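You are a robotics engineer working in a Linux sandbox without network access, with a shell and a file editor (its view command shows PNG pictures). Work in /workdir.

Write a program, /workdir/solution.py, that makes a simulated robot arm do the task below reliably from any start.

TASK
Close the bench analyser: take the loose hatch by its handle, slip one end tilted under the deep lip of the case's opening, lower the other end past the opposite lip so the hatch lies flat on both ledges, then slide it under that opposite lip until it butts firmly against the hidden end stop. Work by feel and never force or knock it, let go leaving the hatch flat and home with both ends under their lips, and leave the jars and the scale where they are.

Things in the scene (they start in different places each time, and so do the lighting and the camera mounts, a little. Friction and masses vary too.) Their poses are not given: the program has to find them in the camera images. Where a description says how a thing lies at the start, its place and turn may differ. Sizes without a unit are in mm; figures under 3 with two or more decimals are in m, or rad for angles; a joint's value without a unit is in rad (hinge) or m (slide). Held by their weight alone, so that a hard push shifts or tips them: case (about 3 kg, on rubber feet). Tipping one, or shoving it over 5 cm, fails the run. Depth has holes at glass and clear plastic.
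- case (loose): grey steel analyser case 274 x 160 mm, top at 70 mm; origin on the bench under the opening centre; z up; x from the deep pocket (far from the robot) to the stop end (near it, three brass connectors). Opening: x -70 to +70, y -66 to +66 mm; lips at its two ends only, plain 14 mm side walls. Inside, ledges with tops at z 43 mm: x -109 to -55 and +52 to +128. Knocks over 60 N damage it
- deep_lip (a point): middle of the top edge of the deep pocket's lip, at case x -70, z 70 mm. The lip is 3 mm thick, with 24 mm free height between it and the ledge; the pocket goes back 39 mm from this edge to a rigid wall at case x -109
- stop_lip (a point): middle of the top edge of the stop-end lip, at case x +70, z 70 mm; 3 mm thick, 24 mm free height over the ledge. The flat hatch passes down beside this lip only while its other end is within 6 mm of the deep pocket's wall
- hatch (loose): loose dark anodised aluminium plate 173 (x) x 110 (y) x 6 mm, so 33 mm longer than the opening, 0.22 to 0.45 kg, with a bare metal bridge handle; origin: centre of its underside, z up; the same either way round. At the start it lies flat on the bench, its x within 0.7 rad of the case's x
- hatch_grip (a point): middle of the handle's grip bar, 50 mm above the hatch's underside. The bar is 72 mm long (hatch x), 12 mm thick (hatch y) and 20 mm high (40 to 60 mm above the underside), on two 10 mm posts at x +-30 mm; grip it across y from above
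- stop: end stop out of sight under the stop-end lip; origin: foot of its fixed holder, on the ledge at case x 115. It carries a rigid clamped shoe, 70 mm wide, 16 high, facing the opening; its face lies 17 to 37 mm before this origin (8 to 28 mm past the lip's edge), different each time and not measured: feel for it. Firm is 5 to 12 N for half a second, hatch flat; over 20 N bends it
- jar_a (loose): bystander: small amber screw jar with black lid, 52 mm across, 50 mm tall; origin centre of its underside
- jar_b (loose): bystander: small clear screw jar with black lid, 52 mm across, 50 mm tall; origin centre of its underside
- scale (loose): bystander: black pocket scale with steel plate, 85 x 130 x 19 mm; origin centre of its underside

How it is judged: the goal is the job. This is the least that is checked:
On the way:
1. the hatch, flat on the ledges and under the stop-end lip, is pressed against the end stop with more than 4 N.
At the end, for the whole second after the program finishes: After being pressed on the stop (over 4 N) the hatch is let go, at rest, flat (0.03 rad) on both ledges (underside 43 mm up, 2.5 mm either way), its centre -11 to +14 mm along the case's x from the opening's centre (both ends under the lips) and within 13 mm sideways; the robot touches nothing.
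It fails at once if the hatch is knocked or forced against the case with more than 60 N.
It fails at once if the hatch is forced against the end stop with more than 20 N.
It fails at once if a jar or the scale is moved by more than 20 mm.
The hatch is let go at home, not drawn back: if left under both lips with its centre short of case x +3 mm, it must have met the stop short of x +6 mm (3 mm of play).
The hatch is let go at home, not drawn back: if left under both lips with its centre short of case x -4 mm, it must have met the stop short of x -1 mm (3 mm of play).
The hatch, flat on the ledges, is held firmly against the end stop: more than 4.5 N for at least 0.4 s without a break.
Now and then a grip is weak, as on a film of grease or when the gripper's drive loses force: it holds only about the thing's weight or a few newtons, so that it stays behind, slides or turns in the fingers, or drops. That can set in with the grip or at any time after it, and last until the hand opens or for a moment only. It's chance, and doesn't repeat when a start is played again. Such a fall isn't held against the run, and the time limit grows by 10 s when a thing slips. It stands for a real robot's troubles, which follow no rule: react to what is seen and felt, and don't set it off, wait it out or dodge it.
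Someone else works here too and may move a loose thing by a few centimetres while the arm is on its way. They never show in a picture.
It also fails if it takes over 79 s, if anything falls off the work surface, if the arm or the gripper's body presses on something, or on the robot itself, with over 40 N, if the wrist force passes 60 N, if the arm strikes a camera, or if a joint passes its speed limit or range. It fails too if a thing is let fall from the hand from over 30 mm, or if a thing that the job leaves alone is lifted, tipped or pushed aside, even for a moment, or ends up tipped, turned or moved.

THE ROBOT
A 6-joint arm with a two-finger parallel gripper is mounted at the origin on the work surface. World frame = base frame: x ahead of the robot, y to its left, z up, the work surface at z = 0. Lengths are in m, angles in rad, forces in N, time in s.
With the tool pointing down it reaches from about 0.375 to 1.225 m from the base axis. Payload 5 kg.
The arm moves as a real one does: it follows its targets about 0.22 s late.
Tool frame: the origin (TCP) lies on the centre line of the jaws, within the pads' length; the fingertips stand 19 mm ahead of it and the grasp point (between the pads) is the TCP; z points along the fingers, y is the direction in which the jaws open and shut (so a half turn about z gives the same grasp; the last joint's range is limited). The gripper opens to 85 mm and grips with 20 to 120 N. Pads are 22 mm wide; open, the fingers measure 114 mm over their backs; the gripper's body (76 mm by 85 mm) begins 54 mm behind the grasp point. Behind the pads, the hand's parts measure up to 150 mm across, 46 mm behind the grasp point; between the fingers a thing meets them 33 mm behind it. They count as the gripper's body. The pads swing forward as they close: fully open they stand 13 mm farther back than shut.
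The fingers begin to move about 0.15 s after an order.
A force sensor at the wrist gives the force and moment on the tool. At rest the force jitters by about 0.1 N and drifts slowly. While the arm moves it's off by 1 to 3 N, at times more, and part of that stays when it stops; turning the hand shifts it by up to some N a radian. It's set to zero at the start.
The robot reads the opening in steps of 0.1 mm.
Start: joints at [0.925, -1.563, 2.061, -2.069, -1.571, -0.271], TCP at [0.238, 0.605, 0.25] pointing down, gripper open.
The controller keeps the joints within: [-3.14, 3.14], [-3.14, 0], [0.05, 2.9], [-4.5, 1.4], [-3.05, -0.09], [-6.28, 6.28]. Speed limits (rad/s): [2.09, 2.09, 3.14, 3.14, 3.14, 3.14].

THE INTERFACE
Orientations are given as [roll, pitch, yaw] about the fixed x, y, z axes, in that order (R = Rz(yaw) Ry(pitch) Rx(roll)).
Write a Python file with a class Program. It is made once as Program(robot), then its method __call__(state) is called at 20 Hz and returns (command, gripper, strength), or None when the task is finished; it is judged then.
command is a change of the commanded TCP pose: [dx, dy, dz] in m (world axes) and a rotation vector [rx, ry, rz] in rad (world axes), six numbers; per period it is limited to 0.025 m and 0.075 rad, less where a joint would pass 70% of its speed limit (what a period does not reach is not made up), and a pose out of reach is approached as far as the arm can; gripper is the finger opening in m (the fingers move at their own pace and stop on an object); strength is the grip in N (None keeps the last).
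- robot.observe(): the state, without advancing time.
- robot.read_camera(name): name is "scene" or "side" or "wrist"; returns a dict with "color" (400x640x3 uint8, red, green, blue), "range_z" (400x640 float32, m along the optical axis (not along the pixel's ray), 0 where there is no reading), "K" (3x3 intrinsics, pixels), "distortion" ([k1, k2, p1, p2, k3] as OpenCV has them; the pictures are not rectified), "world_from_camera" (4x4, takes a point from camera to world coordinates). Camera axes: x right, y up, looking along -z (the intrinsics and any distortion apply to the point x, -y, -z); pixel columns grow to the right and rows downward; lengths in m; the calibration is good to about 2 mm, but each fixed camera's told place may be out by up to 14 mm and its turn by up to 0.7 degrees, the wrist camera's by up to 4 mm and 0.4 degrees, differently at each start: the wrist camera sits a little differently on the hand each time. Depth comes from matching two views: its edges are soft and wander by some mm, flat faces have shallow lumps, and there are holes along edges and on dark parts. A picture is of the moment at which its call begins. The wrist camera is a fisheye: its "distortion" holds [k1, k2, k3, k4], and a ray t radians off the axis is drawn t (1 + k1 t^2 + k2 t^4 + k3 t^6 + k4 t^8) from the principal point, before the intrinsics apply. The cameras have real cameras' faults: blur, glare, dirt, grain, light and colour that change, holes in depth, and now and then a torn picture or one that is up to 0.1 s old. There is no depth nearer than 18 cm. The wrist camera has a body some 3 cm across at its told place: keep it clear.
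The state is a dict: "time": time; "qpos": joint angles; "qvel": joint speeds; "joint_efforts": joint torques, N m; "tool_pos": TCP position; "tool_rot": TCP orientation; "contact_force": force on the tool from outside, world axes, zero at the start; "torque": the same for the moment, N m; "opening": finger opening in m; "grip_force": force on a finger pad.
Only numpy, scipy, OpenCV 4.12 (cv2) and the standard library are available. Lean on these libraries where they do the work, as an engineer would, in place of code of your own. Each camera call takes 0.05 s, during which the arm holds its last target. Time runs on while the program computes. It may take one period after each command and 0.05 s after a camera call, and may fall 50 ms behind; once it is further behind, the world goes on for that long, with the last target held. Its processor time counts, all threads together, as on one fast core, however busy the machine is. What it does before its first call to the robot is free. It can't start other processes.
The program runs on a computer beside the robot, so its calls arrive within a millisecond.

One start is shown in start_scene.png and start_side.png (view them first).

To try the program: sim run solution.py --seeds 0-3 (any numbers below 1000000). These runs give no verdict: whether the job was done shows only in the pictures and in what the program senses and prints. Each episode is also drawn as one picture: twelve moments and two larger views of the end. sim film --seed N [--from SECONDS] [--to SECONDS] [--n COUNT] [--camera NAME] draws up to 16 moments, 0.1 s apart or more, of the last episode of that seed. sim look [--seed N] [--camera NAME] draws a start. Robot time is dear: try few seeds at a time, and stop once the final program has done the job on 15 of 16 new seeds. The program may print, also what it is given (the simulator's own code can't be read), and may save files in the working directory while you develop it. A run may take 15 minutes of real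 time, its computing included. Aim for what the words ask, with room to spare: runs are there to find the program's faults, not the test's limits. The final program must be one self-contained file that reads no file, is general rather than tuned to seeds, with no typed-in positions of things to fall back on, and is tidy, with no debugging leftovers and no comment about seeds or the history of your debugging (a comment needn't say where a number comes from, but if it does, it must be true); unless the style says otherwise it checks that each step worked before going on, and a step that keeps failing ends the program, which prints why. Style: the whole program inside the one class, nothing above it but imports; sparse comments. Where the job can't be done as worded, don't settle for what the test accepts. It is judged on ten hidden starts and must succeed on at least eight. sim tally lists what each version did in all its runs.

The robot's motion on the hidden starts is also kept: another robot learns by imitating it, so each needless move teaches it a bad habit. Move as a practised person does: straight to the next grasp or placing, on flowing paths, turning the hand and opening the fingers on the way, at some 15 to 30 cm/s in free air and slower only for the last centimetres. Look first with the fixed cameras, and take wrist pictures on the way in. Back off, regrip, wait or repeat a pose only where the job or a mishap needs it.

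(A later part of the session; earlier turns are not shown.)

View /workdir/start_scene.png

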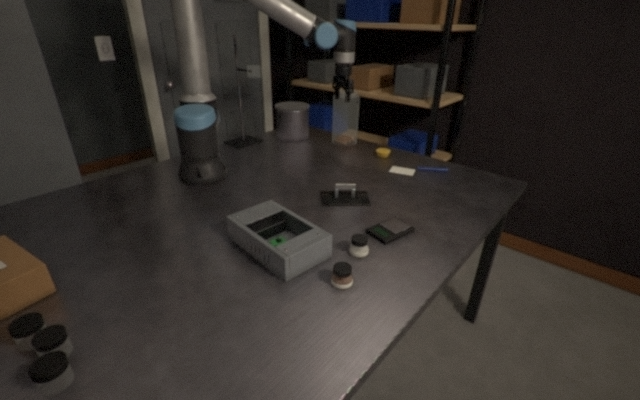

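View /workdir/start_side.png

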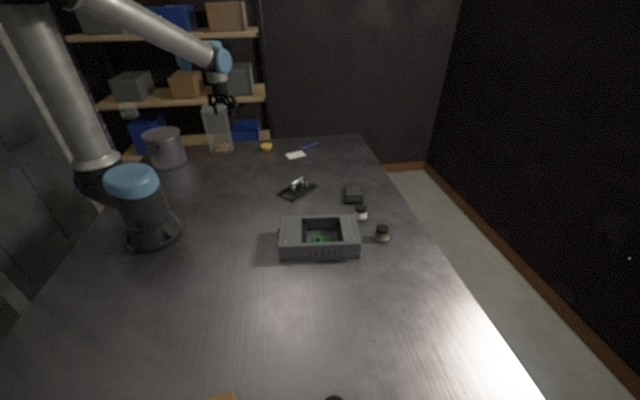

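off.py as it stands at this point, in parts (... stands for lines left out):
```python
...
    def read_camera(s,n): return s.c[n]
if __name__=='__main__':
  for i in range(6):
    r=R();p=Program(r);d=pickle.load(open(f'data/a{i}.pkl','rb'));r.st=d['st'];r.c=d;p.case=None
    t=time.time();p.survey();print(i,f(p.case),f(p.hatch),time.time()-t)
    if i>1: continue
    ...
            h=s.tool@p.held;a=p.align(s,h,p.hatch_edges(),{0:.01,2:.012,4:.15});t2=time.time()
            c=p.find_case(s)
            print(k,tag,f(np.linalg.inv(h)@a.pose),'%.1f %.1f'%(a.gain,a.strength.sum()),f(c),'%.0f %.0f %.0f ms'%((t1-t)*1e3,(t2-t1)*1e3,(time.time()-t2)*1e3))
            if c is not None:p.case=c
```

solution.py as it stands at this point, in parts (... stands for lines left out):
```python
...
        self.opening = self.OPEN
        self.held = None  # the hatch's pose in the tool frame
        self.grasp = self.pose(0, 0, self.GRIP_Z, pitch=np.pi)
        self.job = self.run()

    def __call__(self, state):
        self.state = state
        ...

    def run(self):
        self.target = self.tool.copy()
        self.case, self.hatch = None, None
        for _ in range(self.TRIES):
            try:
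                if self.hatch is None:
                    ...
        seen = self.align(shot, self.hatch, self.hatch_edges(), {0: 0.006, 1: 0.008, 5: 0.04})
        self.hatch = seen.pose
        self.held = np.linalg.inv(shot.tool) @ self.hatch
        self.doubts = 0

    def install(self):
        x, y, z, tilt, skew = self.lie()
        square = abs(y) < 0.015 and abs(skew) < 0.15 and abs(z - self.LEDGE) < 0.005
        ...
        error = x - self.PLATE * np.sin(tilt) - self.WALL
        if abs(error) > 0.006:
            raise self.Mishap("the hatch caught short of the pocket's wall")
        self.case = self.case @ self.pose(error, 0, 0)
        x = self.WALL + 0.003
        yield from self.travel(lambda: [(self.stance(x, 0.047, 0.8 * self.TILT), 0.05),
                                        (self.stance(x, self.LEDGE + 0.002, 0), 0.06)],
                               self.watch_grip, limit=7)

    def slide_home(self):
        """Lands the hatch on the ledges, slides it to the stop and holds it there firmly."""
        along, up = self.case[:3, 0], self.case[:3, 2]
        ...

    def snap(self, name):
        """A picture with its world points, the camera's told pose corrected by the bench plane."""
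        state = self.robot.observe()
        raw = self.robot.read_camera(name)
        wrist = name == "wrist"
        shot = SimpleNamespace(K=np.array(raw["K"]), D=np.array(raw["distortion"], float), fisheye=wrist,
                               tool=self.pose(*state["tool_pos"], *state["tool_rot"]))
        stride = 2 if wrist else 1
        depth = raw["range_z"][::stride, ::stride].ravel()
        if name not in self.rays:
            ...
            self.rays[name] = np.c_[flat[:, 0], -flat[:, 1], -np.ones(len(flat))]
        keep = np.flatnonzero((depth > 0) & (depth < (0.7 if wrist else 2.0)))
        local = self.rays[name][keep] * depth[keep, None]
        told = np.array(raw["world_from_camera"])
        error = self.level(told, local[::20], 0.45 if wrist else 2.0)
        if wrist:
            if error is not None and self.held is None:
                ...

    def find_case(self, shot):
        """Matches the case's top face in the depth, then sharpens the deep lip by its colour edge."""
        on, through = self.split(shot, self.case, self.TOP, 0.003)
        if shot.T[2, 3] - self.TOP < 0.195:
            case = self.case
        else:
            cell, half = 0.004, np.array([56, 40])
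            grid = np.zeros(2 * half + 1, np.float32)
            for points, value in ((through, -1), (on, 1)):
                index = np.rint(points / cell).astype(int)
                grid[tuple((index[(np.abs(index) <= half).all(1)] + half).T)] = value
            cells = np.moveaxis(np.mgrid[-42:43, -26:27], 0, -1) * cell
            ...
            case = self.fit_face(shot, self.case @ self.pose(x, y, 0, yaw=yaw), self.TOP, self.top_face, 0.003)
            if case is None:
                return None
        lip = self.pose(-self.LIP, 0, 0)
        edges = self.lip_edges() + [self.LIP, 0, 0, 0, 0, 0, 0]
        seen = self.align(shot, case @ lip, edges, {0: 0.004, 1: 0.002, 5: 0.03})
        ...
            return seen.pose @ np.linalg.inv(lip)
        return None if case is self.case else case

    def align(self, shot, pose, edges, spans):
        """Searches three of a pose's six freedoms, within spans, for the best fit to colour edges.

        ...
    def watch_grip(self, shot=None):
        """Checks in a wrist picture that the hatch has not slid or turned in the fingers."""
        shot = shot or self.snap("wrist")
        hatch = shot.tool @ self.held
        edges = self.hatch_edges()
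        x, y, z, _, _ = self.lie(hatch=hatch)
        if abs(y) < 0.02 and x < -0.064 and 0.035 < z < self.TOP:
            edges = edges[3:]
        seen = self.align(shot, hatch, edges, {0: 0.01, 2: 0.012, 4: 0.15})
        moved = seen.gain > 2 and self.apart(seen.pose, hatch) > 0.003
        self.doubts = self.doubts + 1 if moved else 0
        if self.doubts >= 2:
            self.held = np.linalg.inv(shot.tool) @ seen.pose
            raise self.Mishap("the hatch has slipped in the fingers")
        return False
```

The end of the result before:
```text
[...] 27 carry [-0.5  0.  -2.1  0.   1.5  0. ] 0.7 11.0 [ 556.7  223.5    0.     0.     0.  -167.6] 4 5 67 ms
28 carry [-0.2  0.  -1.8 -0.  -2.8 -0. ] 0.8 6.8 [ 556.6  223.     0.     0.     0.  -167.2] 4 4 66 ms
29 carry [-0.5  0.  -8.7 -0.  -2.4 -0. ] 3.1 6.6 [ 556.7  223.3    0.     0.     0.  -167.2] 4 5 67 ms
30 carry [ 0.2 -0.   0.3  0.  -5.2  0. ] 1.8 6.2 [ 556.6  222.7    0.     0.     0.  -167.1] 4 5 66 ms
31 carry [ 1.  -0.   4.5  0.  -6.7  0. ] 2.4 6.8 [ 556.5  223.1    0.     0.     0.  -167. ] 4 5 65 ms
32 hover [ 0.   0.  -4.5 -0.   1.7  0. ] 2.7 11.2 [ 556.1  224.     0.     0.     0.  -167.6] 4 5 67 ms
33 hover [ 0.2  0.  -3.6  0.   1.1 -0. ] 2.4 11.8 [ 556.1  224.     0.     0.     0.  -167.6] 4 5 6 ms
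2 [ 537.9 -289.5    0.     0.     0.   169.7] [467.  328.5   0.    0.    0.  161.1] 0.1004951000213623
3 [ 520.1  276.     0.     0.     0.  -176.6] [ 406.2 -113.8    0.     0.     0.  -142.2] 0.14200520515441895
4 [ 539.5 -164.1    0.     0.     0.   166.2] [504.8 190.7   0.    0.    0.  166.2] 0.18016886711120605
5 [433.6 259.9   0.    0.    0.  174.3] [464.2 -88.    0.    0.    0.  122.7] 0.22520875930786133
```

```bash
cd /workdir; python3 - <<'E'
s=open('solution.py').read()
def rep(a,b):
    global s
    assert s.count(a)==1,(a,s.count(a)); s=s.replace(a,b)
rep('''        self.job = self.run()
''','''        cells = np.moveaxis(np.mgrid[-42:43, -26:27], 0, -1) * self.CELL
        self.templates = {}
        for yaw in np.linspace(-0.3, 0.3, 11):
            distance = self.top_face(cells @ self.pose(0, 0, 0, yaw=yaw)[:2, :2])
            self.templates[yaw] = np.where(distance < 0, 1, -1.0 * (distance < 0.016)).astype(np.float32)
        cv2.setNumThreads(1)
        self.job = self.run()
''')
rep("    TRIES = 6\n","    CELL = 0.004\n    TRIES = 6\n")
rep('''        self.case, self.hatch = None, None
''','''        self.mount = np.linalg.inv(self.tool) @ self.robot.read_camera("wrist")["world_from_camera"]
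        self.case, self.hatch = None, None
''')
rep('''        state = self.robot.observe()
        raw =''','''        raw =''')
rep('''        shot = SimpleNamespace(K=np.array(raw["K"]), D=np.array(raw["distortion"], float), fisheye=wrist,
                               tool=self.pose(*state["tool_pos"], *state["tool_rot"]))
''','''        told = np.array(raw["world_from_camera"])
        shot = SimpleNamespace(K=np.array(raw["K"]), D=np.array(raw["distortion"], float), fisheye=wrist,
                               tool=told @ np.linalg.inv(self.mount))
''')
rep('''        told = np.array(raw["world_from_camera"])
        error =''','''        error =''')
a=s.index('        on, through = self.split(shot, self.case, self.TOP, 0.003)'); b=s.index('        lip = self.pose(-self.LIP')
s=s[:a]+'''        case = self.case
        if shot.T[2, 3] - self.TOP > 0.195:
            case = self.fit_face(shot, case, self.TOP, self.top_face, 0.003) if self.sure else None
            case = self.search_case(shot) if case is None else case
            if case is None:
                return None
'''+s[b:]
rep('''    def align(self''','''    def search_case(self, shot):
        on, through = self.split(shot, self.case, self.TOP, 0.003)
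        half = np.array([56, 40])
        grid = np.zeros(2 * half + 1, np.float32)
        for points, value in ((through, -1), (on, 1)):
            index = np.rint(points / self.CELL).astype(int)
            grid[tuple((index[(np.abs(index) <= half).all(1)] + half).T)] = value
        shifts = np.mgrid[-14:15, -14:15].reshape(2, -1).T
        matches = []
        for yaw, template in self.templates.items():
            scores = cv2.matchTemplate(grid, template, cv2.TM_CCORR).ravel()
            scores = scores - 2 * np.hypot(*shifts.T) - 50 * abs(yaw)
            matches.append((scores.max(), *shifts[scores.argmax()] * self.CELL, yaw))
        score, x, y, yaw = max(matches)
        if score < 350:
            return None
        return self.fit_face(shot, self.case @ self.pose(x, y, 0, yaw=yaw), self.TOP, self.top_face, 0.003)

    def align(self''')
rep('''        self.doubts = 0

''','''        seen = self.align(shot, self.hatch, self.hatch_edges(), {0: 0.0015, 2: 0.003, 4: 0.025})
        self.seen_offset, self.doubts = np.linalg.inv(self.hatch) @ seen.pose, 0

''')
rep('''        hatch = shot.tool @ self.held
        edges''','''        hatch = shot.tool @ self.held @ self.seen_offset
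        edges''')
rep("self.apart(seen.pose, hatch) > 0.003","self.apart(seen.pose, hatch) > 0.004")
rep("np.linalg.inv(shot.tool) @ seen.pose\n            raise","np.linalg.inv(shot.tool) @ seen.pose @ np.linalg.inv(self.seen_offset)\n            raise")
open('solution.py','w').write(s)
E
sed -i 's/p.case=None$/p.case=None;p.sure=False;p.mount=np.linalg.inv(p.pose(*r.st["tool_pos"],*r.st["tool_rot"]))@d["wrist"]["world_from_camera"]/; s/if c is not None:p.case=c/if c is not None:p.case=c;p.sure=True/' off.py
OMP_NUM_THREADS=1 python3 off.py | grep -E "lift|carry|hover"
cat > devtail.py <<'E'

import pickle, os
Base = Program
class Rec:
    def __init__(s, r, p): s.r, s.p = r, p
    def observe(s): return s.r.observe()
    def read_camera(s, n):
        st = s.r.observe(); c = s.r.read_camera(n)
        s.p.frames.append((n, s.p.where(), st, c, getattr(s.p,'case',None), getattr(s.p,'hatch',None), s.p.held)); return c
class Program(Base):
    def __init__(s, robot):
        s.frames, s.log, s.notes = [], [], []
        super().__init__(Rec(robot, s)); s.last=''
    def where(s):
        import sys
        f=sys._getframe(); n=[]
        while f: n.append(f.f_code.co_name); f=f.f_back
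        return '/'.join(n[3:6][::-1])
    def align(s,shot,pose,edges,spans):
        a=super().align(shot,pose,edges,spans)
        d=np.linalg.inv(pose)@a.pose
        s.notes.append((s.state['time'],tuple(spans),np.r_[d[:3,3]*1000,np.degrees(Rotation.from_matrix(d[:3,:3]).as_rotvec())],a.gain,a.strength))
        return a
    def believe(s,name,seen):
        r=super().believe(name,seen)
        if r: print(f"  [{s.state['time']:.2f}] {name} jumped")
        return r
    def __call__(s, st):
        if 'FAULT' in globals(): FAULT(s,st)
        o = super().__call__(st)
        g=s.job; n=[]
        while g is not None and getattr(g,'gi_frame',None) is not None: n.append(g.gi_code.co_name); g=g.gi_yieldfrom
        tag='/'.join(n[1:])
        lie=s.lie() if s.held is not None else None
        s.log.append((tag,st,s.target.copy(),lie,s.case,s.held))
        if tag!=s.last: s.last=tag; s.marks=getattr(s,'marks',[])+[f"{st['time']:.1f}:{tag.replace('install/','')}"]
        if o is None:
            print(' '.join(s.marks))
            k=f"{s.log[0][4][0,3]:.3f}_{s.log[0][4][1,3]:.3f}" if s.log[0][4] is not None else 'none'
            print('log',k,'home centre',round((getattr(s,'home',np.nan)+s.HALF_X)*1000,1))
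            pickle.dump((s.frames,s.log,s.notes),open(f'/workdir/data/r_{k}.pkl','wb'))
        if o is not None and 'AFTER' in globals(): o=AFTER(s,st,o)
        return o
E
cat > mk.sh <<'E'
cat solution.py devtail.py $1 > dev.py
E
sh mk.sh; sim run dev.py --seeds 0-1
```

```text
17 lift [ 0.8  0.  -1.2  0.  -0.6  0. ] 0.8 12.1 None 3 5 4 ms
18 lift [ 0.8 -0.  -1.2  0.  -0.6 -0. ] 1.1 11.8 None 3 5 4 ms
19 lift [ 0.5  0.  -1.2  0.  -0.4  0. ] 0.7 12.1 None 4 5 4 ms
20 lift [ 0.5  0.  -1.5 -0.  -0.4 -0. ] 0.7 12.3 None 5 5 4 ms
21 carry [ 0.5  0.  -1.2  0.  -0.4 -0. ] 0.6 12.5 None 5 5 4 ms
22 carry [ 0.5  0.  -1.5 -0.  -0.4  0. ] 0.7 12.4 [ 555.2 -159.2    0.     0.     0.   165.2] 5 5 61 ms
23 carry [ 0.5 -0.  -1.8  0.  -0.2  0. ] 0.8 12.3 [ 556.4 -158.9    0.     0.     0.   164.5] 4 5 14 ms
24 carry [ 0.5  0.  -1.5  0.  -0.4 -0. ] 0.8 12.2 [ 556.1 -160.2    0.     0.     0.   163.6] 5 5 15 ms
25 carry [ 0.5  0.  -1.5 -0.  -0.4  0. ] 0.9 12.2 [ 556.1 -160.5    0.     0.     0.   164.9] 4 4 14 ms
26 carry [ 0.5 -0.  -1.8  0.  -0.2  0. ] 0.9 12.2 [ 555.7 -162.5    0.     0.     0.   165.5] 5 4 16 ms
27 carry [ 0.5  0.  -1.8  0.  -0.2  0. ] 0.9 12.2 [ 555.2 -163.1    0.     0.     0.   165.8] 4 4 14 ms
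28 carry [ 0.5 -0.  -1.8 -0.  -0.2 -0. ] 0.7 11.9 [ 555.5 -164.4    0.     0.     0.   165.6] 4 4 15 ms
29 carry [ 0.2 -0.  -1.2  0.  -0.2 -0. ] 0.5 10.9 [ 556.  -164.2    0.     0.     0.   165.9] 4 5 18 ms
30 carry [-0.  -0.  -2.1 -0.   0.2  0. ] 0.8 10.5 [ 556.3 -163.6    0.     0.     0.   165.5] 5 5 17 ms
31 carry [-0.2 -0.  -2.1  0.   0.4 -0. ] 0.6 11.4 [ 556.3 -164.5    0.     0.     0.   165.5] 4 5 13 ms
32 hover [ 0.   0.  -1.2  0.   0.   0. ] 0.4 11.8 [ 556.4 -164.2    0.     0.     0.   165.9] 4 5 15 ms
33 hover [ 0.  -0.  -0.9 -0.   0.   0. ] 0.2 10.8 [ 556.4 -164.2    0.     0.     0.   165.9] 4 5 4 ms
17 lift [-0.2  0.  -2.4 -0.   1.1 -0. ] 0.8 11.7 None 3 5 4 ms
18 lift [-0.5  0.  -2.7  0.   1.5  0. ] 0.9 11.2 None 3 4 4 ms
19 lift [-0.5  0.  -3.  -0.   1.5 -0. ] 1.0 11.9 None 5 5 4 ms
20 lift [-0.2  0.  -3.  -0.   1.3  0. ] 1.0 12.2 None 5 5 4 ms
21 carry [-0.3  0.  -3.   0.   1.3  0. ] 1.1 12.3 None 4 5 4 ms
22 carry [-0.2  0.  -3.  -0.   1.3 -0. ] 1.1 12.3 [ 557.6  222.2    0.     0.     0.  -167.7] 4 5 66 ms
23 carry [-0.5  0.  -3.   0.   1.5  0. ] 1.0 12.2 [ 557.5  222.6    0.     0.     0.  -167.6] 4 5 14 ms
24 carry [-0.5  0.  -3.   0.   1.5  0. ] 1.1 12.1 [ 557.4  222.4    0.     0.     0.  -167.5] 5 5 14 ms
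25 carry [-0.5 -0.  -3.  -0.   1.5 -0. ] 1.2 12.1 [ 557.2  222.4    0.     0.     0.  -167.4] 4 5 16 ms
26 carry [-0.5 -0.  -3.3  0.   1.7  0. ] 1.3 12.1 [ 557.   222.8    0.     0.     0.  -167.3] 4 5 16 ms
27 carry [-0.5 -0.  -2.1 -0.   1.5  0. ] 0.7 11.0 [ 556.5  223.5    0.     0.     0.  -167.5] 4 5 17 ms
28 carry [-0.5 -0.  -2.7  0.   1.5  0. ] 1.2 10.8 [ 556.7  223.     0.     0.     0.  -167.2] 4 5 19 ms
29 carry [-0.3  0.  -3.  -0.   1.3 -0. ] 1.6 11.0 [ 556.7  223.2    0.     0.     0.  -167.1] 4 5 16 ms
30 carry [ 0.  -0.  -2.7 -0.   1.3 -0. ] 1.2 10.6 [ 556.5  222.7    0.     0.     0.  -167.1] 5 5 17 ms
31 carry [-0.2  0.  -3.6 -0.   1.3 -0. ] 1.6 10.6 [ 556.5  223.1    0.     0.     0.  -167. ] 4 5 17 ms
32 hover [ 0.   0.  -4.5 -0.   1.7 -0. ] 2.7 11.2 [ 556.3  223.9    0.     0.     0.  -167.6] 4 5 16 ms
33 hover [ 0.2  0.  -3.6  0.   1.1  0. ] 2.4 11.8 [ 556.3  223.9    0.     0.     0.  -167.6] 4 5 4 ms
seed 0: ran (19.47 s, 0.28 s of it while the program computed)
  peaks (forces smoothed over 0.04 s; joint_speed as a share of its limit): {'wrist_N': 8.7, 'joint_speed': 0.28}
  printed:
      [0.57] hatch jumped
      [4.82] case jumped
    The hatch is home.
    0.0:fetch/travel 2.9:fetch 3.4:carry_in/travel 8.1:lay_flat/feel 9.3:lay_flat/travel 10.6:slide_home/feel 11.2:slide_home 11.6:slide_home/feel 15.3:slide_home 16.8:withdraw 17.1:withdraw/travel 18.0:
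    log 0.564_-0.170 home centre 4.0
seed 1: stopped at 36.09 s: the program stopped with an error, or used up its computing time (36.09 s, 0.14 s of it while the program computed)
  peaks (forces smoothed over 0.04 s; joint_speed as a share of its limit): {'wrist_N': 9.1, 'joint_speed': 0.27}
  printed:
    Traceback (most recent call last):
      File "/workdir/dev.py", line 709, in __call__
        pickle.dump((s.frames,s.log,s.notes),open(f'/workdir/data/r_{k}.pkl','wb'))
        ~~~~~~~~~~~^^^^^^^^^^^^^^^^^^^^^^^^^^^^^^^^^^^^^^^^^^^^^^^^^^^^^^^^^^^^^^^^
    OSError: [Errno 27] File too large
      [2.59] hatch jumped
    5.4 s: something is in the way
    While setting the hatch down: something is in the way
      [7.19] hatch jumped
      [10.44] case jumped
    23.6 s: the hatch is not seen flat and home
    29.7 s: the hatch is not seen flat and home
    The hatch is home.
    0.0:fetch/travel 4.5:fetch 5.0:carry_in/travel 5.4:recover/set_down/travel 5.5:recover/withdraw 5.7:recover/withdraw/travel 6.7:recover 6.7:fetch/travel 8.5:fetch 9.0:carry_in/travel 13.1:lay_flat/feel 14.2:lay_flat/travel 15.5:slide_home/feel 16.1:slide_home 16.5:slide_home/feel 20.8:slide_home 22.4:withdraw 22.6:withdraw/travel 23.6:recover 23.8:fetch/travel 25.2:fetch 25.7:travel 26.3:slide_home/feel 27.1:slide_home 28.5:withdraw 28.7:withdraw/travel 29.7:recover 29.9:fetch/travel 31.6:fetch 32.1:travel 32.6:slide_home/feel 33.4:slide_home 34.8:withdraw 35.1:withdraw/travel 36.0:
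    log 0.565_0.210 home centre -6.0
seed 0 drawn, picture: /workdir/pics/film_10_0.png
seed 1 drawn, picture: /workdir/pics/film_10_1.png
2 run
```

View /workdir/pics/film_10_0.png

```bash
cd /workdir; ls -la data; cat > show.py <<'E'
import pickle,sys,numpy as np
np.set_printoptions(precision=1,suppress=True,linewidth=220)
fr,log,notes=pickle.load(open(sys.argv[1],'rb'))
t0,t1=float(sys.argv[2]),float(sys.argv[3]); k=int(sys.argv[4]) if len(sys.argv)>4 else 1
rows=[]
for j,(tag,st,tg,lie,case,held) in enumerate(log):
    if t0<=st['time']<=t1 and j%k==0:
        l='' if lie is None else 'x%.2f y%.1f z%.2f t%.3f s%.3f'%(lie[0]*1e3,lie[1]*1e3,lie[2]*1e3,lie[3],lie[4])
        rows.append((st['time'],' '.join(map(str,('%.2f'%st['time'],tag[-14:],l or st['tool_pos']*1e3,'F',st['contact_force']@case[:3,:3],'lead',(tg[:3,3]-st['tool_pos'])@case[:3,:3]*1e3,'%.1f %.0f'%(st['opening']*1e3,st['grip_force']))))))
for t,sp,d,g,s in notes:
    if t0<=t<=t1 and len(sys.argv)<6: rows.append((t,f'    align {sp} {d} gain {g:.1f} {s}'))
for r in sorted(rows,key=lambda r:r[0]):print(r[1])
E
python3 show.py data/r_0.564_-0.170.pkl 3.2 17.4 2
```

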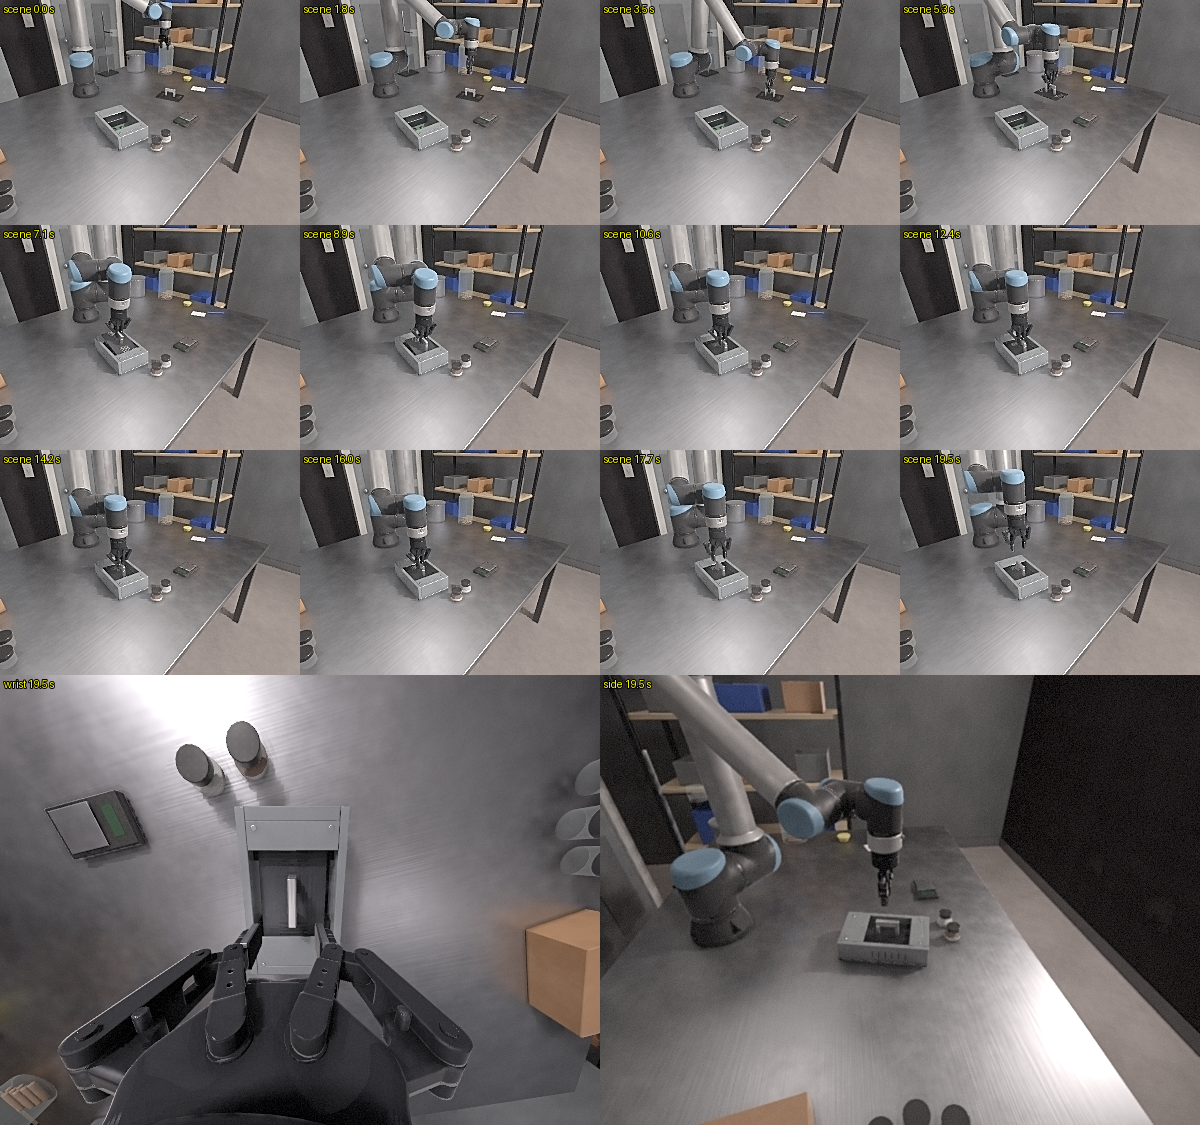

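```text
total 281440
drwxr-xr-x 2 agent agent     4096 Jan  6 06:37 .
drwxr-xr-x 4 agent agent     4096 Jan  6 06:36 ..
-rw-r--r-- 1 agent agent  5378171 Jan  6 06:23 a0.pkl
-rw-r--r-- 1 agent agent  5378171 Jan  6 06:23 a1.pkl
-rw-r--r-- 1 agent agent  5378171 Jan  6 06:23 a2.pkl
-rw-r--r-- 1 agent agent  5378171 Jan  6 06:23 a3.pkl
-rw-r--r-- 1 agent agent  5378171 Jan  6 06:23 a4.pkl
-rw-r--r-- 1 agent agent  5378171 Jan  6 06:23 a5.pkl
-rw-r--r-- 1 agent agent 61087624 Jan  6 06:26 b_0.553.pkl
-rw-r--r-- 1 agent agent 61087153 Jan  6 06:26 b_0.558.pkl
-rw-r--r-- 1 agent agent 66605786 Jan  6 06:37 r_0.564_-0.170.pkl
-rw-r--r-- 1 agent agent 67108864 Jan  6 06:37 r_0.565_0.210.pkl
3.22 fetch [497.5 340.9  50.2] F [-5.8  2.5  0. ] lead [-0.  -0.  -0.2] 21.7 0
3.32 fetch [497.8 341.   50.3] F [-5.3  3.2  5.9] lead [ 0.2  0.2 -0.3] 10.7 82
    align (0, 1, 5) [ 0.  2.  0.  0.  0. -0.] gain 5.3 [0.8 0.8 0.7 0.8 0.7 0.8 0.8 0.8 0.8 0.7 0.8 0.6 0.7 0.8 0.8]
    align (0, 2, 4) [ 0.3 -0.  -1.1 -0.  -0.3  0. ] gain 0.7 [0.8 0.8 0.8 0.8 0.8 0.8 0.8 0.8 0.8 0.8 0.8 0.8 0.8 0.8 0.8]
3.47 arry_in/travel x108.81 y-519.4 z-0.02 t-0.000 s0.489 F [-4.6  3.1  5.4] lead [0.2 0.1 6.5] 10.7 81
3.57 arry_in/travel x109.22 y-519.2 z0.38 t0.001 s0.489 F [-5.6  3.  -3.1] lead [-0.2 -0.1 22.8] 10.7 80
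    align (0, 2, 4) [ 0.  0. -0. -0.  0. -0.] gain 0.0 [0.8 0.8 0.8 0.8 0.8 0.8 0.9 0.8 0.9 0.8 0.9 0.8 0.8 0.8 0.8]
    align (0, 1, 5) [ 0.  0.  0.  0.  0. -0.] gain 0.0 [0.1 0.  0.  0.  0.  0.  0.  0.  0.  0. ]
3.72 arry_in/travel x109.29 y-519.1 z6.48 t0.001 s0.489 F [-5.4  2.6 -3.7] lead [-0.3 -0.1 33.6] 10.7 80
3.82 arry_in/travel x109.38 y-519.1 z15.99 t0.002 s0.489 F [-6.7  2.  -3.4] lead [-0.4 -0.2 51. ] 10.7 80
    align (0, 2, 4) [ 0.  0.  0.  0.  0. -0.] gain 0.0 [0.8 0.8 0.8 0.8 0.8 0.8 0.8 0.8 0.8 0.8 0.8 0.8 0.8 0.8 0.8]
    align (0, 1, 5) [ 0.  0.  0.  0.  0. -0.] gain 0.0 [0.  0.  0.  0.  0.  0.1 0.  0.  0.  0.1]
3.97 arry_in/travel x108.92 y-519.4 z37.09 t0.001 s0.489 F [-5.5  2.5 -3.9] lead [-0.5  1.5 46.2] 10.7 80
4.07 arry_in/travel x108.88 y-519.3 z53.79 t0.001 s0.489 F [-5.8  2.9 -0.6] lead [-4.9 14.7 45.4] 10.7 80
    align (0, 2, 4) [ 0.  0.  0. -0. -0.  0.] gain 0.0 [0.8 0.8 0.8 0.8 0.8 0.8 0.9 0.8 0.9 0.8 0.9 0.8 0.8 0.8 0.8]
    align (0, 1, 5) [ 3.5  1.6  0.   0.   0.  -0.1] gain 1.3 [0.  0.  0.5 0.  0.  0.6 0.  0.1 0.2 0.1]
4.22 arry_in/travel x107.58 y-516.8 z77.93 t-0.000 s0.486 F [-5.8  2.  -1.3] lead [-9.2 28.8 26.3] 10.7 80
4.32 arry_in/travel x104.91 y-508.7 z89.89 t-0.000 s0.479 F [-5.4  1.4 -1.5] lead [-16.6  50.6  15.1] 10.7 80
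    align (0, 2, 4) [ 0. -0.  0.  0.  0.  0.] gain 0.0 [0.9 0.8 0.8 0.9 0.8 0.9 0.9 0.9 0.9 0.8 0.9 0.8 0.8 0.7 0.8]
    align (0, 1, 5) [ 0.  0.  0.  0.  0. -0.] gain 0.0 [0.  0.  0.1 0.  0.  0.  0.  0.  0.  0. ]
4.47 arry_in/travel x97.52 y-487.5 z100.76 t-0.000 s0.459 F [-4.6 -0.2 -3.1] lead [-19.5  59.4   4.3] 10.7 80
4.57 arry_in/travel x90.26 y-466.7 z103.43 t-0.000 s0.439 F [-6.4  1.1 -2.9] lead [-23.2  70.9   1.6] 10.7 80
    align (0, 2, 4) [ 0.   0.  -0.9  0.  -0.   0. ] gain 0.0 [0.8 0.8 0.8 0.8 0.8 0.8 0.9 0.9 0.9 0.8 0.9 0.8 0.8 0.7 0.8]
    align (0, 1, 5) [-2.  -0.5  0.   0.   0.   0.2] gain 0.3 [0.  0.1 0.6 0.3 0.  0.3 0.  0.  0.  0.1]
4.72 arry_in/travel x77.76 y-430.1 z104.56 t0.000 s0.404 F [-5.2  3.1 -2.1] lead [-21.3  65.6   0.4] 10.7 80
4.82 arry_in/travel x65.71 y-396.8 z104.79 t0.000 s0.399 F [-6.2  2.9 -3. ] lead [-25.   72.9   0.2] 10.7 80
    align (0, 2, 4) [ 0.   0.  -0.9  0.   0.2  0. ] gain 0.0 [0.8 0.8 0.8 0.8 0.8 0.9 0.9 0.9 0.9 0.8 0.9 0.8 0.8 0.7 0.8]
    align (0, 1, 5) [ 0.  0.  0.  0.  0. -0.] gain 0.0 [0.8 0.8 0.8 0.4 0.  0.  0.4 0.1 0.3 0.1]
5.02 arry_in/travel x49.57 y-350.9 z104.88 t0.000 s0.355 F [-6.8  2.8 -2.6] lead [-23.1  68.5   0.1] 10.7 80
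    align (0, 2, 4) [ 0.2 -0.  -0.9 -0.  -0.  -0. ] gain 0.1 [0.8 0.8 0.8 0.8 0.8 0.9 0.9 0.9 0.9 0.8 0.9 0.8 0.8 0.7 0.9]
    align (0, 1, 5) [0.4 1.2 0.  0.  0.  0. ] gain 0.4 [0.9 0.9 0.9 0.9 0.9 0.8 0.4 0.  0.4 0.2]
5.17 arry_in/travel x33.67 y-317.2 z104.86 t0.000 s0.311 F [-6.4  7.7 -4.7] lead [-23.2  73.5   0.1] 10.7 80
5.27 arry_in/travel x24.84 y-290.4 z104.86 t0.000 s0.285 F [-7.6  4.1 -2.4] lead [-22.3  72.7   0.1] 10.7 80
    align (0, 2, 4) [ 0.2  0.  -0.9  0.  -0.   0. ] gain 0.0 [0.8 0.8 0.8 0.9 0.8 0.9 0.8 0.9 0.9 0.8 0.9 0.8 0.8 0.7 0.9]
    align (0, 1, 5) [ 0.8  1.9  0.   0.   0.  -0.3] gain 0.8 [0.9 0.9 0.9 0.9 0.9 0.8 0.4 0.5 0.4 0.5]
5.42 arry_in/travel x11.70 y-245.5 z104.87 t0.000 s0.243 F [-6.4  4.8 -4.3] lead [-20.2  67.1   0.1] 10.7 80
5.52 arry_in/travel x4.32 y-220.7 z104.82 t0.000 s0.218 F [-5.   4.5 -0.3] lead [-20.7  68.3   0.1] 10.7 80
    align (0, 2, 4) [ 0.3  0.  -0.9  0.   0.   0. ] gain 0.1 [0.8 0.8 0.8 0.8 0.8 0.9 0.8 0.9 0.9 0.8 0.8 0.8 0.8 0.7 0.9]
    align (0, 1, 5) [ 0.7  1.6  0.   0.   0.  -0.3] gain 0.8 [0.9 0.9 0.9 0.9 0.9 0.9 0.2 0.5 0.3 0.5]
5.67 arry_in/travel x-8.07 y-179.7 z104.84 t0.000 s0.176 F [-8.4  5.4 -1. ] lead [-19.7  65.8   0.1] 10.7 80
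5.77 arry_in/travel x-14.94 y-155.9 z104.79 t0.000 s0.152 F [-7.8  4.1 -1.9] lead [-20.7  67.8   0.2] 10.7 80
    align (0, 2, 4) [-0.  0.  0. -0.  0. -0.] gain 0.0 [0.8 0.8 0.8 0.8 0.8 0.8 0.8 0.8 0.7 0.8 0.4 0.7 0.7 0.7 0.9]
    align (0, 1, 5) [ 0.6  1.   0.   0.   0.  -0.4] gain 0.3 [0.9 0.9 0.9 0.9 0.9 0.9 0.  0.4 0.  0.4]
5.92 arry_in/travel x-27.44 y-114.3 z104.87 t0.000 s0.108 F [-8.4  6.7 -1. ] lead [-19.7  65.4   0.1] 10.7 80
6.02 arry_in/travel x-34.15 y-90.6 z104.80 t0.000 s0.085 F [-6.2  3.2 -1.4] lead [-19.6  62.5  -0.4] 10.7 80
    align (0, 2, 4) [ 0.2  0.  -0.3  0.  -0.2 -0. ] gain 0.1 [0.8 0.8 0.6 0.8 0.3 0.8 0.6 0.8 0.2 0.8 0.8 0.7 0.7 0.7 0.9]
    align (0, 1, 5) [ 0.4  0.1  0.   0.   0.  -0. ] gain 0.1 [0.9 0.9 0.9 0.9 0.9 0.9 0.1 0.3 0.1 0.3]
6.17 arry_in/travel x-45.58 y-50.4 z104.47 t0.003 s0.046 F [-6.5  7.8 -1.2] lead [-15.5  43.1  -2.6] 10.7 80
6.27 arry_in/travel x-51.02 y-30.9 z103.17 t0.012 s0.027 F [-5.1  7.  -2.1] lead [-13.2  28.9  -4.6] 10.7 80
    align (0, 2, 4) [-0.7  0.  -0.6  0.   0.6  0. ] gain 0.9 [0.6 0.9 0.9 0.8 0.7 0.8 0.5 0.8 0.7 0.8 0.9 0.8 0.7 0.7 0.9]
    align (0, 1, 5) [ 0.4  0.3  0.   0.   0.  -0. ] gain 0.1 [0.9 0.9 0.9 0.9 0.9 0.9 0.  0.4 0.  0.4]
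6.42 arry_in/travel x-57.10 y-10.7 z97.97 t0.047 s0.009 F [-6.   6.2 -3.5] lead [-9.1  9.6 -6.9] 10.7 80
6.52 arry_in/travel x-58.84 y-4.6 z93.18 t0.079 s0.004 F [-5.5  7.  -3.3] lead [-7.3  4.1 -8.5] 10.7 80
    align (0, 2, 4) [-0.5 -0.  -0.3  0.   0.4 -0. ] gain 0.1 [0.9 0.9 0.9 0.8 0.7 0.8 0.8 0.8 0.2 0.8 0.7 0.8 0.7 0.7 0.9]
    align (0, 1, 5) [ 0.8 -0.5  0.   0.   0.  -0. ] gain 0.7 [0.9 0.9 0.9 0.9 0.9 0.9 0.1 0.6 0.  0.5]
6.67 arry_in/travel x-59.83 y-0.7 z83.89 t0.137 s0.002 F [-8.4  5.5 -3.5] lead [ -4.    1.  -10.9] 10.7 80
6.77 arry_in/travel x-59.99 y-0.1 z78.43 t0.165 s0.001 F [-7.   5.7 -3.3] lead [ -2.2   0.3 -13.1] 10.7 80
    align (0, 2, 4) [-0.5 -0.  -1.5 -0.   0.6 -0. ] gain 0.4 [0.9 0.9 0.9 0.7 0.8 0.5 0.6 0.8 0.4 0.8 0.7 0.8 0.7 0.8 0.9]
    align (0, 1, 5) [ 0. -0.  0.  0.  0. -0.] gain 0.0 [0.9 0.9 0.9 0.9 0.9 0.9 0.1 0.5 0.  0.6]
6.92 arry_in/travel x-59.97 y0.2 z69.49 t0.190 s0.001 F [-6.   5.5 -2.9] lead [ -2.5  -0.2 -12.7] 10.7 80
7.02 arry_in/travel x-60.14 y0.2 z64.35 t0.196 s0.001 F [-6.5  5.5 -3.1] lead [ -4.8  -0.2 -10.7] 10.7 80
    align (0, 2, 4) [-0.5 -0.  -0.3 -0.   0.2 -0. ] gain 0.1 [0.9 0.9 0.9 0.8 0.5 0.7 0.5 0.8 0.4 0.8 0.8 0.7 0.7 0.8 0.9]
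    align (0, 1, 5) [ 0. -0.  0.  0.  0. -0.] gain 0.0 [0.9 0.9 0.9 0.9 0.9 0.9 0.  0.5 0.1 0.6]
7.17 arry_in/travel x-61.98 y0.1 z57.39 t0.199 s0.000 F [-6.7  4.6 -2.7] lead [-9.2 -0.1 -5.7] 10.7 80
7.27 arry_in/travel x-64.28 y-0.0 z54.59 t0.200 s0.000 F [-5.7  5.  -4. ] lead [-11.9   0.   -3.5] 10.7 80
    align (0, 2, 4) [-0.  0.  0.  0.  0. -0.] gain 0.0 [0.8 0.2 0.7 0.6 0.7 0.4 0.8 0.9 0.7 0.7 0.8 0.8]
7.42 arry_in/travel x-70.48 y-0.0 z52.17 t0.200 s-0.000 F [-6.2  5.2 -3.5] lead [-13.1   0.   -1.9] 10.7 80
7.52 arry_in/travel x-74.75 y-0.1 z51.31 t0.200 s0.000 F [-6.5  5.2 -3.7] lead [-13.8   0.1  -1.7] 10.7 80
    align (0, 2, 4) [ 0.  0. -0.  0.  0.  0.] gain 0.0 [0.7 0.5 0.7 0.6 0.7 0.5 0.8 0.7 0.8 0.7 0.8 0.9]
7.67 arry_in/travel x-82.45 y-0.1 z50.31 t0.200 s0.000 F [-6.4  5.3 -4.4] lead [-13.3   0.1  -1.5] 10.7 80
7.77 arry_in/travel x-87.00 y-0.1 z49.74 t0.200 s0.000 F [-6.   5.1 -3.5] lead [-12.4   0.1  -1.3] 10.7 80
    align (0, 2, 4) [ 0.  0.  0. -0.  0. -0.] gain 0.0 [0.5 0.3 0.7 0.6 0.7 0.4 0.8 0.4 0.8 0.7 0.8 0.9]
7.92 arry_in/travel x-94.26 y-0.1 z48.86 t0.200 s0.000 F [-6.5  4.1 -2.9] lead [-8.2  0.1 -0.8] 10.7 80
8.02 arry_in/travel x-97.71 y-0.0 z48.46 t0.200 s0.000 F [-6.6  5.9 -3.7] lead [-5.3  0.  -0.5] 10.7 80
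8.12 /lay_flat/feel x-100.38 y-0.0 z48.13 t0.200 s-0.000 F [-6.5  5.1 -3.3] lead [-3.2  0.  -0.2] 10.7 80
8.22 /lay_flat/feel x-101.87 y-0.1 z47.94 t0.200 s0.000 F [-6.4  5.3 -3.4] lead [-2.3  0.1  0. ] 10.7 80
8.32 /lay_flat/feel x-102.85 y-0.1 z47.88 t0.200 s-0.000 F [-6.5  5.4 -3.4] lead [-1.9  0.1  0.1] 10.7 80
8.42 /lay_flat/feel x-103.58 y-0.1 z47.86 t0.200 s-0.000 F [-6.5  5.4 -3.4] lead [-1.8  0.1  0.1] 10.7 80
8.52 /lay_flat/feel x-104.22 y-0.1 z47.85 t0.200 s-0.000 F [-6.3  5.2 -3.7] lead [-1.8  0.1  0.1] 10.7 80
8.62 /lay_flat/feel x-104.84 y-0.1 z47.85 t0.200 s0.000 F [-6.6  5.9 -3.6] lead [-1.7  0.1  0.1] 10.7 80
8.72 /lay_flat/feel x-105.45 y-0.1 z47.83 t0.200 s-0.000 F [-6.7  5.4 -3.2] lead [-1.7  0.1  0.1] 10.7 80
8.82 /lay_flat/feel x-106.04 y-0.1 z47.84 t0.200 s0.000 F [-6.4  5.2 -4. ] lead [-1.7  0.1  0.1] 10.7 80
8.92 /lay_flat/feel x-106.65 y-0.1 z47.84 t0.200 s-0.000 F [-6.4  5.4 -3.4] lead [-1.7  0.1  0.1] 10.7 80
9.02 /lay_flat/feel x-107.27 y-0.1 z47.85 t0.200 s0.000 F [-6.6  5.4 -3.3] lead [-1.7  0.1  0.1] 10.7 80
9.12 /lay_flat/feel x-107.83 y-0.1 z47.83 t0.200 s-0.000 F [-6.5  5.7 -3.6] lead [-1.7  0.1  0.2] 10.7 80
9.22 /lay_flat/feel x-108.36 y-0.1 z47.79 t0.200 s-0.000 F [-4.3  5.8 -3.2] lead [-0.5  0.1  0.2] 10.7 80
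9.32 ay_flat/travel x-107.93 y-0.1 z47.59 t0.201 s0.000 F [-2.1  5.7 -2.9] lead [ 0.3  0.1 -0. ] 10.7 80
9.42 ay_flat/travel x-107.85 y-0.1 z47.55 t0.201 s-0.000 F [-3.9  5.7 -3.9] lead [ 1.2  0.1 -0.9] 10.7 80
    align (0, 2, 4) [ 0.  0.  0. -0. -0.  0.] gain 0.0 [0.4 0.  0.5 0.3 0.6 0.5 0.7 0.5 0.7 0.7 0.8 0.9]
9.57 ay_flat/travel x-107.60 y-0.1 z47.50 t0.195 s-0.000 F [-5.8  5.5 -3.5] lead [ 2.7  0.1 -2.4] 10.7 80
9.67 ay_flat/travel x-107.47 y-0.1 z47.51 t0.188 s-0.000 F [-7.   5.8 -2.9] lead [ 3.7  0.1 -3.7] 10.7 80
    align (0, 2, 4) [-0.  0.  0.  0. -0. -0.] gain 0.0 [0.3 0.  0.4 0.3 0.6 0.6 0.7 0.5 0.7 0.7 0.8 0.9]
9.82 ay_flat/travel x-106.73 y-0.1 z47.05 t0.168 s-0.000 F [-6.9  5.3 -3.8] lead [ 3.7  0.1 -4.6] 10.7 80
9.92 ay_flat/travel x-106.46 y-0.1 z46.75 t0.152 s-0.000 F [-6.7  5.  -3.6] lead [ 3.7  0.  -5.4] 10.7 80
    align (0, 2, 4) [-3.   0.  -0.6  0.   2.6  0. ] gain 0.3 [0.4 0.1 0.3 0.2 0.6 0.6 0.7 0.3 0.8 0.7 0.7 0.9]
10.07 ay_flat/travel x-106.21 y-0.1 z46.14 t0.121 s-0.000 F [-6.6  4.8 -3.6] lead [ 3.6  0.1 -5.7] 10.7 80
10.17 ay_flat/travel x-106.24 y-0.0 z45.85 t0.100 s-0.000 F [-6.4  4.6 -2.8] lead [ 3.7  0.  -5.9] 10.7 80
    align (0, 2, 4) [ 0.  0.  0. -0. -0. -0.] gain 0.0 [0.1 0.  0.3 0.2 0.6 0.6 0.6 0.5 0.8 0.7 0.7 0.9]
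10.32 ay_flat/travel x-106.13 y-0.1 z45.28 t0.063 s-0.000 F [-6.7  6.  -2.8] lead [ 2.9  0.  -4.6] 10.7 80
10.42 ay_flat/travel x-106.06 y-0.0 z45.10 t0.043 s-0.000 F [-6.8  5.1 -2. ] lead [ 2.2  0.  -3.5] 10.7 80
    align (0, 2, 4) [-0.3 -0.  -2.1 -0.   0.6 -0. ] gain 0.2 [0.  0.  0.4 0.4 0.7 0.6 0.7 0.2 0.8 0.7 0.8 0.9]
10.57 lide_home/feel x-105.87 y-0.1 z44.84 t0.018 s-0.000 F [-6.8  5.7 -2.3] lead [ 0.8  0.1 -1.6] 10.7 80
10.67 lide_home/feel x-105.79 y-0.1 z44.75 t0.009 s-0.000 F [-7.4  5.5 -1.8] lead [ 0.2  0.1 -1.1] 10.7 80
10.77 lide_home/feel x-105.76 y-0.1 z44.62 t0.004 s-0.000 F [-6.7  5.5 -1.9] lead [-0.   0.1 -1. ] 10.7 80
10.87 lide_home/feel x-105.79 y-0.1 z44.37 t0.002 s-0.000 F [-6.9  5.5 -2.2] lead [-0.1  0.1 -0.9] 10.7 80
10.97 lide_home/feel x-105.79 y-0.1 z44.03 t0.001 s-0.000 F [-6.9  5.2 -2.2] lead [-0.2  0.1 -0.9] 10.7 80
11.07 lide_home/feel x-105.81 y-0.1 z43.65 t0.001 s-0.000 F [-7.1  5.2 -2.4] lead [-0.2  0.1 -0.9] 10.7 80
11.17 lide_home/feel x-105.82 y-0.1 z43.26 t0.000 s-0.000 F [-5.7  5.2  1.6] lead [-0.2  0.1  0. ] 10.7 81
11.27 all/slide_home x-106.16 y0.0 z43.29 t-0.000 s0.000 F [-5.7  5.   5.7] lead [ 1.6 -0.   0.1] 10.7 81
11.37 all/slide_home x-106.04 y0.0 z43.37 t-0.000 s-0.000 F [-7.3  5.5  0.9] lead [ 3.  -0.   0.1] 10.7 81
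11.47 all/slide_home x-105.07 y-0.0 z43.34 t-0.000 s-0.000 F [-7.2  5.5 -1. ] lead [3.6 0.  0.1] 10.7 81
11.57 all/slide_home x-103.76 y-0.1 z43.34 t0.000 s0.000 F [-7.   5.2 -1.1] lead [3.8 0.  0.1] 10.7 81
11.67 lide_home/feel x-102.35 y-0.0 z43.37 t0.000 s-0.000 F [-7.1  5.8 -0.9] lead [2.9 0.  0. ] 10.7 80
11.77 lide_home/feel x-100.96 y-0.0 z43.30 t0.000 s-0.000 F [-7.2  5.8 -1.1] lead [2.  0.  0.1] 10.7 80
11.87 lide_home/feel x-100.04 y-0.0 z43.33 t0.000 s-0.000 F [-6.9  5.7 -0.9] lead [1.6 0.  0. ] 10.7 80
11.97 lide_home/feel x-99.37 y-0.0 z43.33 t0.000 s-0.000 F [-7.4  5.2 -1.1] lead [1.4 0.  0. ] 10.7 81
12.07 lide_home/feel x-98.79 y-0.1 z43.30 t0.000 s0.000 F [-7.7  5.5 -0.8] lead [1.3 0.1 0. ] 10.7 81
12.17 lide_home/feel x-98.30 y-0.0 z43.31 t0.000 s-0.000 F [-7.4  5.4 -0.8] lead [ 1.3  0.  -0. ] 10.7 81
12.27 lide_home/feel x-97.83 y-0.0 z43.34 t-0.000 s-0.000 F [-7.3  5.5 -0.5] lead [ 1.3  0.  -0. ] 10.7 81
12.37 lide_home/feel x-97.33 y-0.0 z43.32 t-0.000 s-0.000 F [-7.5  5.1 -0.5] lead [ 1.3  0.  -0. ] 10.7 81
12.47 lide_home/feel x-96.84 y-0.0 z43.33 t-0.000 s-0.000 F [-7.1  4.9 -0.1] lead [ 1.3  0.  -0. ] 10.7 81
12.57 lide_home/feel x-96.34 y-0.0 z43.33 t-0.000 s-0.000 F [-7.3  4.8 -0.2] lead [ 1.3  0.  -0. ] 10.7 81
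12.67 lide_home/feel x-95.86 y-0.0 z43.35 t-0.000 s-0.000 F [-7.1  5.6 -0.1] lead [ 1.4  0.  -0.1] 10.7 81
12.77 lide_home/feel x-95.35 y-0.0 z43.34 t-0.000 s-0.000 F [-7.4  5.4  0. ] lead [ 1.3  0.  -0. ] 10.7 81
12.87 lide_home/feel x-94.85 y-0.0 z43.32 t-0.000 s-0.000 F [-7.4  5.4 -0.1] lead [ 1.3  0.  -0. ] 10.7 81
12.97 lide_home/feel x-94.34 y-0.0 z43.32 t-0.000 s-0.000 F [-7.7  5.5  0.3] lead [ 1.3  0.  -0. ] 10.7 81
13.07 lide_home/feel x-93.84 y-0.0 z43.33 t-0.000 s-0.000 F [-7.8  5.1 -0. ] lead [ 1.3  0.  -0. ] 10.7 81
13.17 lide_home/feel x-93.37 y0.0 z43.34 t-0.000 s-0.000 F [-7.4  5.2  0.2] lead [ 1.4  0.  -0. ] 10.7 81
13.27 lide_home/feel x-92.84 y-0.0 z43.34 t-0.000 s-0.000 F [-7.2  5.2 -0.2] lead [ 1.3  0.  -0. ] 10.7 81
13.37 lide_home/feel x-92.34 y-0.0 z43.33 t-0.000 s-0.000 F [-7.3  5.3 -0.2] lead [ 1.3  0.  -0. ] 10.7 81
13.47 lide_home/feel x-91.83 y-0.0 z43.32 t-0.000 s-0.000 F [-7.1  5.2 -0.1] lead [ 1.3  0.  -0. ] 10.7 81
13.57 lide_home/feel x-91.36 y-0.0 z43.35 t-0.000 s-0.000 F [-7.   5.2 -0.3] lead [ 1.3  0.  -0. ] 10.7 81
13.67 lide_home/feel x-90.83 y-0.0 z43.34 t-0.000 s-0.000 F [-7.5  5.3 -0.3] lead [ 1.3  0.  -0. ] 10.7 81
13.77 lide_home/feel x-90.32 y-0.0 z43.31 t-0.000 s-0.000 F [-7.3  5.4  0.2] lead [ 1.3  0.  -0. ] 10.7 81
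13.87 lide_home/feel x-89.83 y-0.0 z43.31 t-0.000 s-0.000 F [-7.2  5.5 -0.1] lead [ 1.3  0.  -0. ] 10.7 81
13.97 lide_home/feel x-89.33 y-0.0 z43.32 t-0.000 s-0.000 F [-7.   5.5  0.1] lead [ 1.3  0.  -0. ] 10.7 81
14.07 lide_home/feel x-88.81 y-0.0 z43.30 t-0.000 s-0.000 F [-7.3  5.  -0. ] lead [1.3 0.  0. ] 10.7 81
14.17 lide_home/feel x-88.34 y-0.0 z43.33 t-0.000 s-0.000 F [-7.2  5.  -0. ] lead [ 1.3  0.  -0. ] 10.7 81
14.27 lide_home/feel x-87.84 y-0.0 z43.34 t-0.000 s0.000 F [-7.1  5.7 -0.2] lead [ 1.3  0.  -0. ] 10.7 81
14.37 lide_home/feel x-87.34 y-0.0 z43.33 t-0.000 s-0.000 F [-7.1  5.3 -0.2] lead [ 1.3  0.  -0. ] 10.7 81
14.47 lide_home/feel x-86.81 y-0.0 z43.31 t-0.000 s-0.000 F [-7.5  5.4 -0.1] lead [ 1.3  0.  -0. ] 10.7 81
14.57 lide_home/feel x-86.35 y-0.0 z43.32 t-0.000 s-0.000 F [-7.5  5.5 -0. ] lead [ 1.3  0.  -0. ] 10.7 81
14.67 lide_home/feel x-85.85 y-0.0 z43.36 t-0.000 s-0.000 F [-7.4  5.6 -0.2] lead [ 1.3  0.  -0. ] 10.7 81
14.77 lide_home/feel x-85.33 y-0.0 z43.33 t-0.000 s-0.000 F [-7.5  5.2 -0.2] lead [ 1.3  0.  -0. ] 10.7 81
14.87 lide_home/feel x-84.84 y-0.0 z43.34 t-0.000 s-0.000 F [-7.2  5.4 -0.7] lead [ 1.3  0.  -0. ] 10.7 81
14.97 lide_home/feel x-84.34 y-0.1 z43.32 t-0.000 s0.000 F [-7.3  5.4 -0.1] lead [ 1.3  0.  -0. ] 10.7 81
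15.07 lide_home/feel x-83.84 y-0.0 z43.33 t-0.000 s-0.000 F [-7.2  5.2 -0.2] lead [ 1.3  0.  -0. ] 10.7 81
15.17 lide_home/feel x-83.35 y-0.0 z43.32 t-0.000 s-0.000 F [-7.   5.2 -0.1] lead [ 1.3  0.  -0. ] 10.7 81
15.27 lide_home/feel x-82.88 y-0.0 z43.35 t-0.000 s-0.000 F [-9.8  5.4 -0.8] lead [ 0.2  0.  -0. ] 10.7 81
15.37 all/slide_home x-82.74 y0.0 z43.59 t-0.001 s-0.000 F [-11.4   4.9  -0.9] lead [ 0.2 -0.  -0.2] 10.7 81
15.47 all/slide_home x-82.74 y0.0 z43.58 t-0.001 s-0.000 F [-10.9   5.   -1.2] lead [ 0.4 -0.  -0.2] 10.7 81
15.57 all/slide_home x-82.78 y0.0 z43.55 t-0.001 s-0.000 F [-10.8   4.8  -1.1] lead [ 0.6 -0.  -0.2] 10.7 81
15.67 all/slide_home x-82.75 y0.0 z43.57 t-0.001 s-0.000 F [-11.2   4.9  -0.9] lead [ 0.7 -0.  -0.3] 10.7 81
15.77 all/slide_home x-82.70 y0.0 z43.59 t-0.001 s-0.000 F [-11.9   4.9  -0.4] lead [ 0.7 -0.  -0.3] 10.7 81
15.87 all/slide_home x-82.69 y0.0 z43.67 t-0.001 s-0.000 F [-12.4   4.5  -0.5] lead [ 0.8 -0.  -0.4] 10.7 81
15.97 all/slide_home x-82.63 y0.1 z43.71 t-0.001 s-0.000 F [-13.2   4.4  -0.5] lead [ 0.8 -0.  -0.4] 10.7 81
16.07 all/slide_home x-82.62 y0.1 z43.79 t-0.001 s-0.000 F [-13.9   4.5  -0.6] lead [ 0.9 -0.1 -0.5] 10.7 81
16.17 all/slide_home x-82.57 y0.1 z43.81 t-0.002 s-0.000 F [-14.2   4.3  -0.2] lead [ 0.9 -0.1 -0.5] 10.7 81
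16.27 all/slide_home x-82.55 y0.1 z43.83 t-0.002 s-0.000 F [-14.6   4.4  -0.1] lead [ 0.9 -0.1 -0.5] 10.7 81
16.37 all/slide_home x-82.54 y0.1 z43.89 t-0.002 s0.000 F [-14.9   4.2  -0.1] lead [ 0.9 -0.1 -0.5] 10.7 81
16.47 all/slide_home x-82.53 y0.1 z43.93 t-0.002 s-0.000 F [-14.8   4.2  -0.2] lead [ 0.9 -0.1 -0.6] 10.7 81
16.57 all/slide_home x-82.49 y0.1 z43.93 t-0.002 s0.000 F [-15.3   3.8  -0.1] lead [ 0.9 -0.1 -0.6] 10.7 81
16.67 all/slide_home x-82.48 y0.1 z43.93 t-0.002 s0.000 F [-15.4   3.9  -0.1] lead [ 0.9 -0.1 -0.6] 10.7 81
16.77 all/slide_home x-82.49 y0.1 z43.96 t-0.002 s-0.000 F [-15.4   4.2  -0.2] lead [ 0.9 -0.1 -0.6] 10.7 81
16.87 withdraw [ 553.6 -160.7   94.1] F [-15.6   3.8  -0.3] lead [ 0.9 -0.1 -0.6] 10.7 81
16.97 withdraw [ 553.6 -160.8   94.1] F [-15.5   4.1  -0.3] lead [ 0.9 -0.1 -0.6] 10.7 81
17.07 ithdraw/travel [ 552.9 -160.5   93.6] F [-7.   5.6 -0.1] lead [0.1 0.  1. ] 24.0 0
17.17 ithdraw/travel [ 552.7 -160.4   93.6] F [-7.   5.3  0.3] lead [-0.   0.   6.7] 38.9 0
17.27 ithdraw/travel [ 552.7 -160.4   94.6] F [-7.   5.4 -0.1] lead [-0.1  0.  15.9] 49.9 0
17.37 ithdraw/travel [ 552.6 -160.4   98.4] F [-6.9  5.5 -1.2] lead [-0.1  0.  26.7] 50.0 0
```

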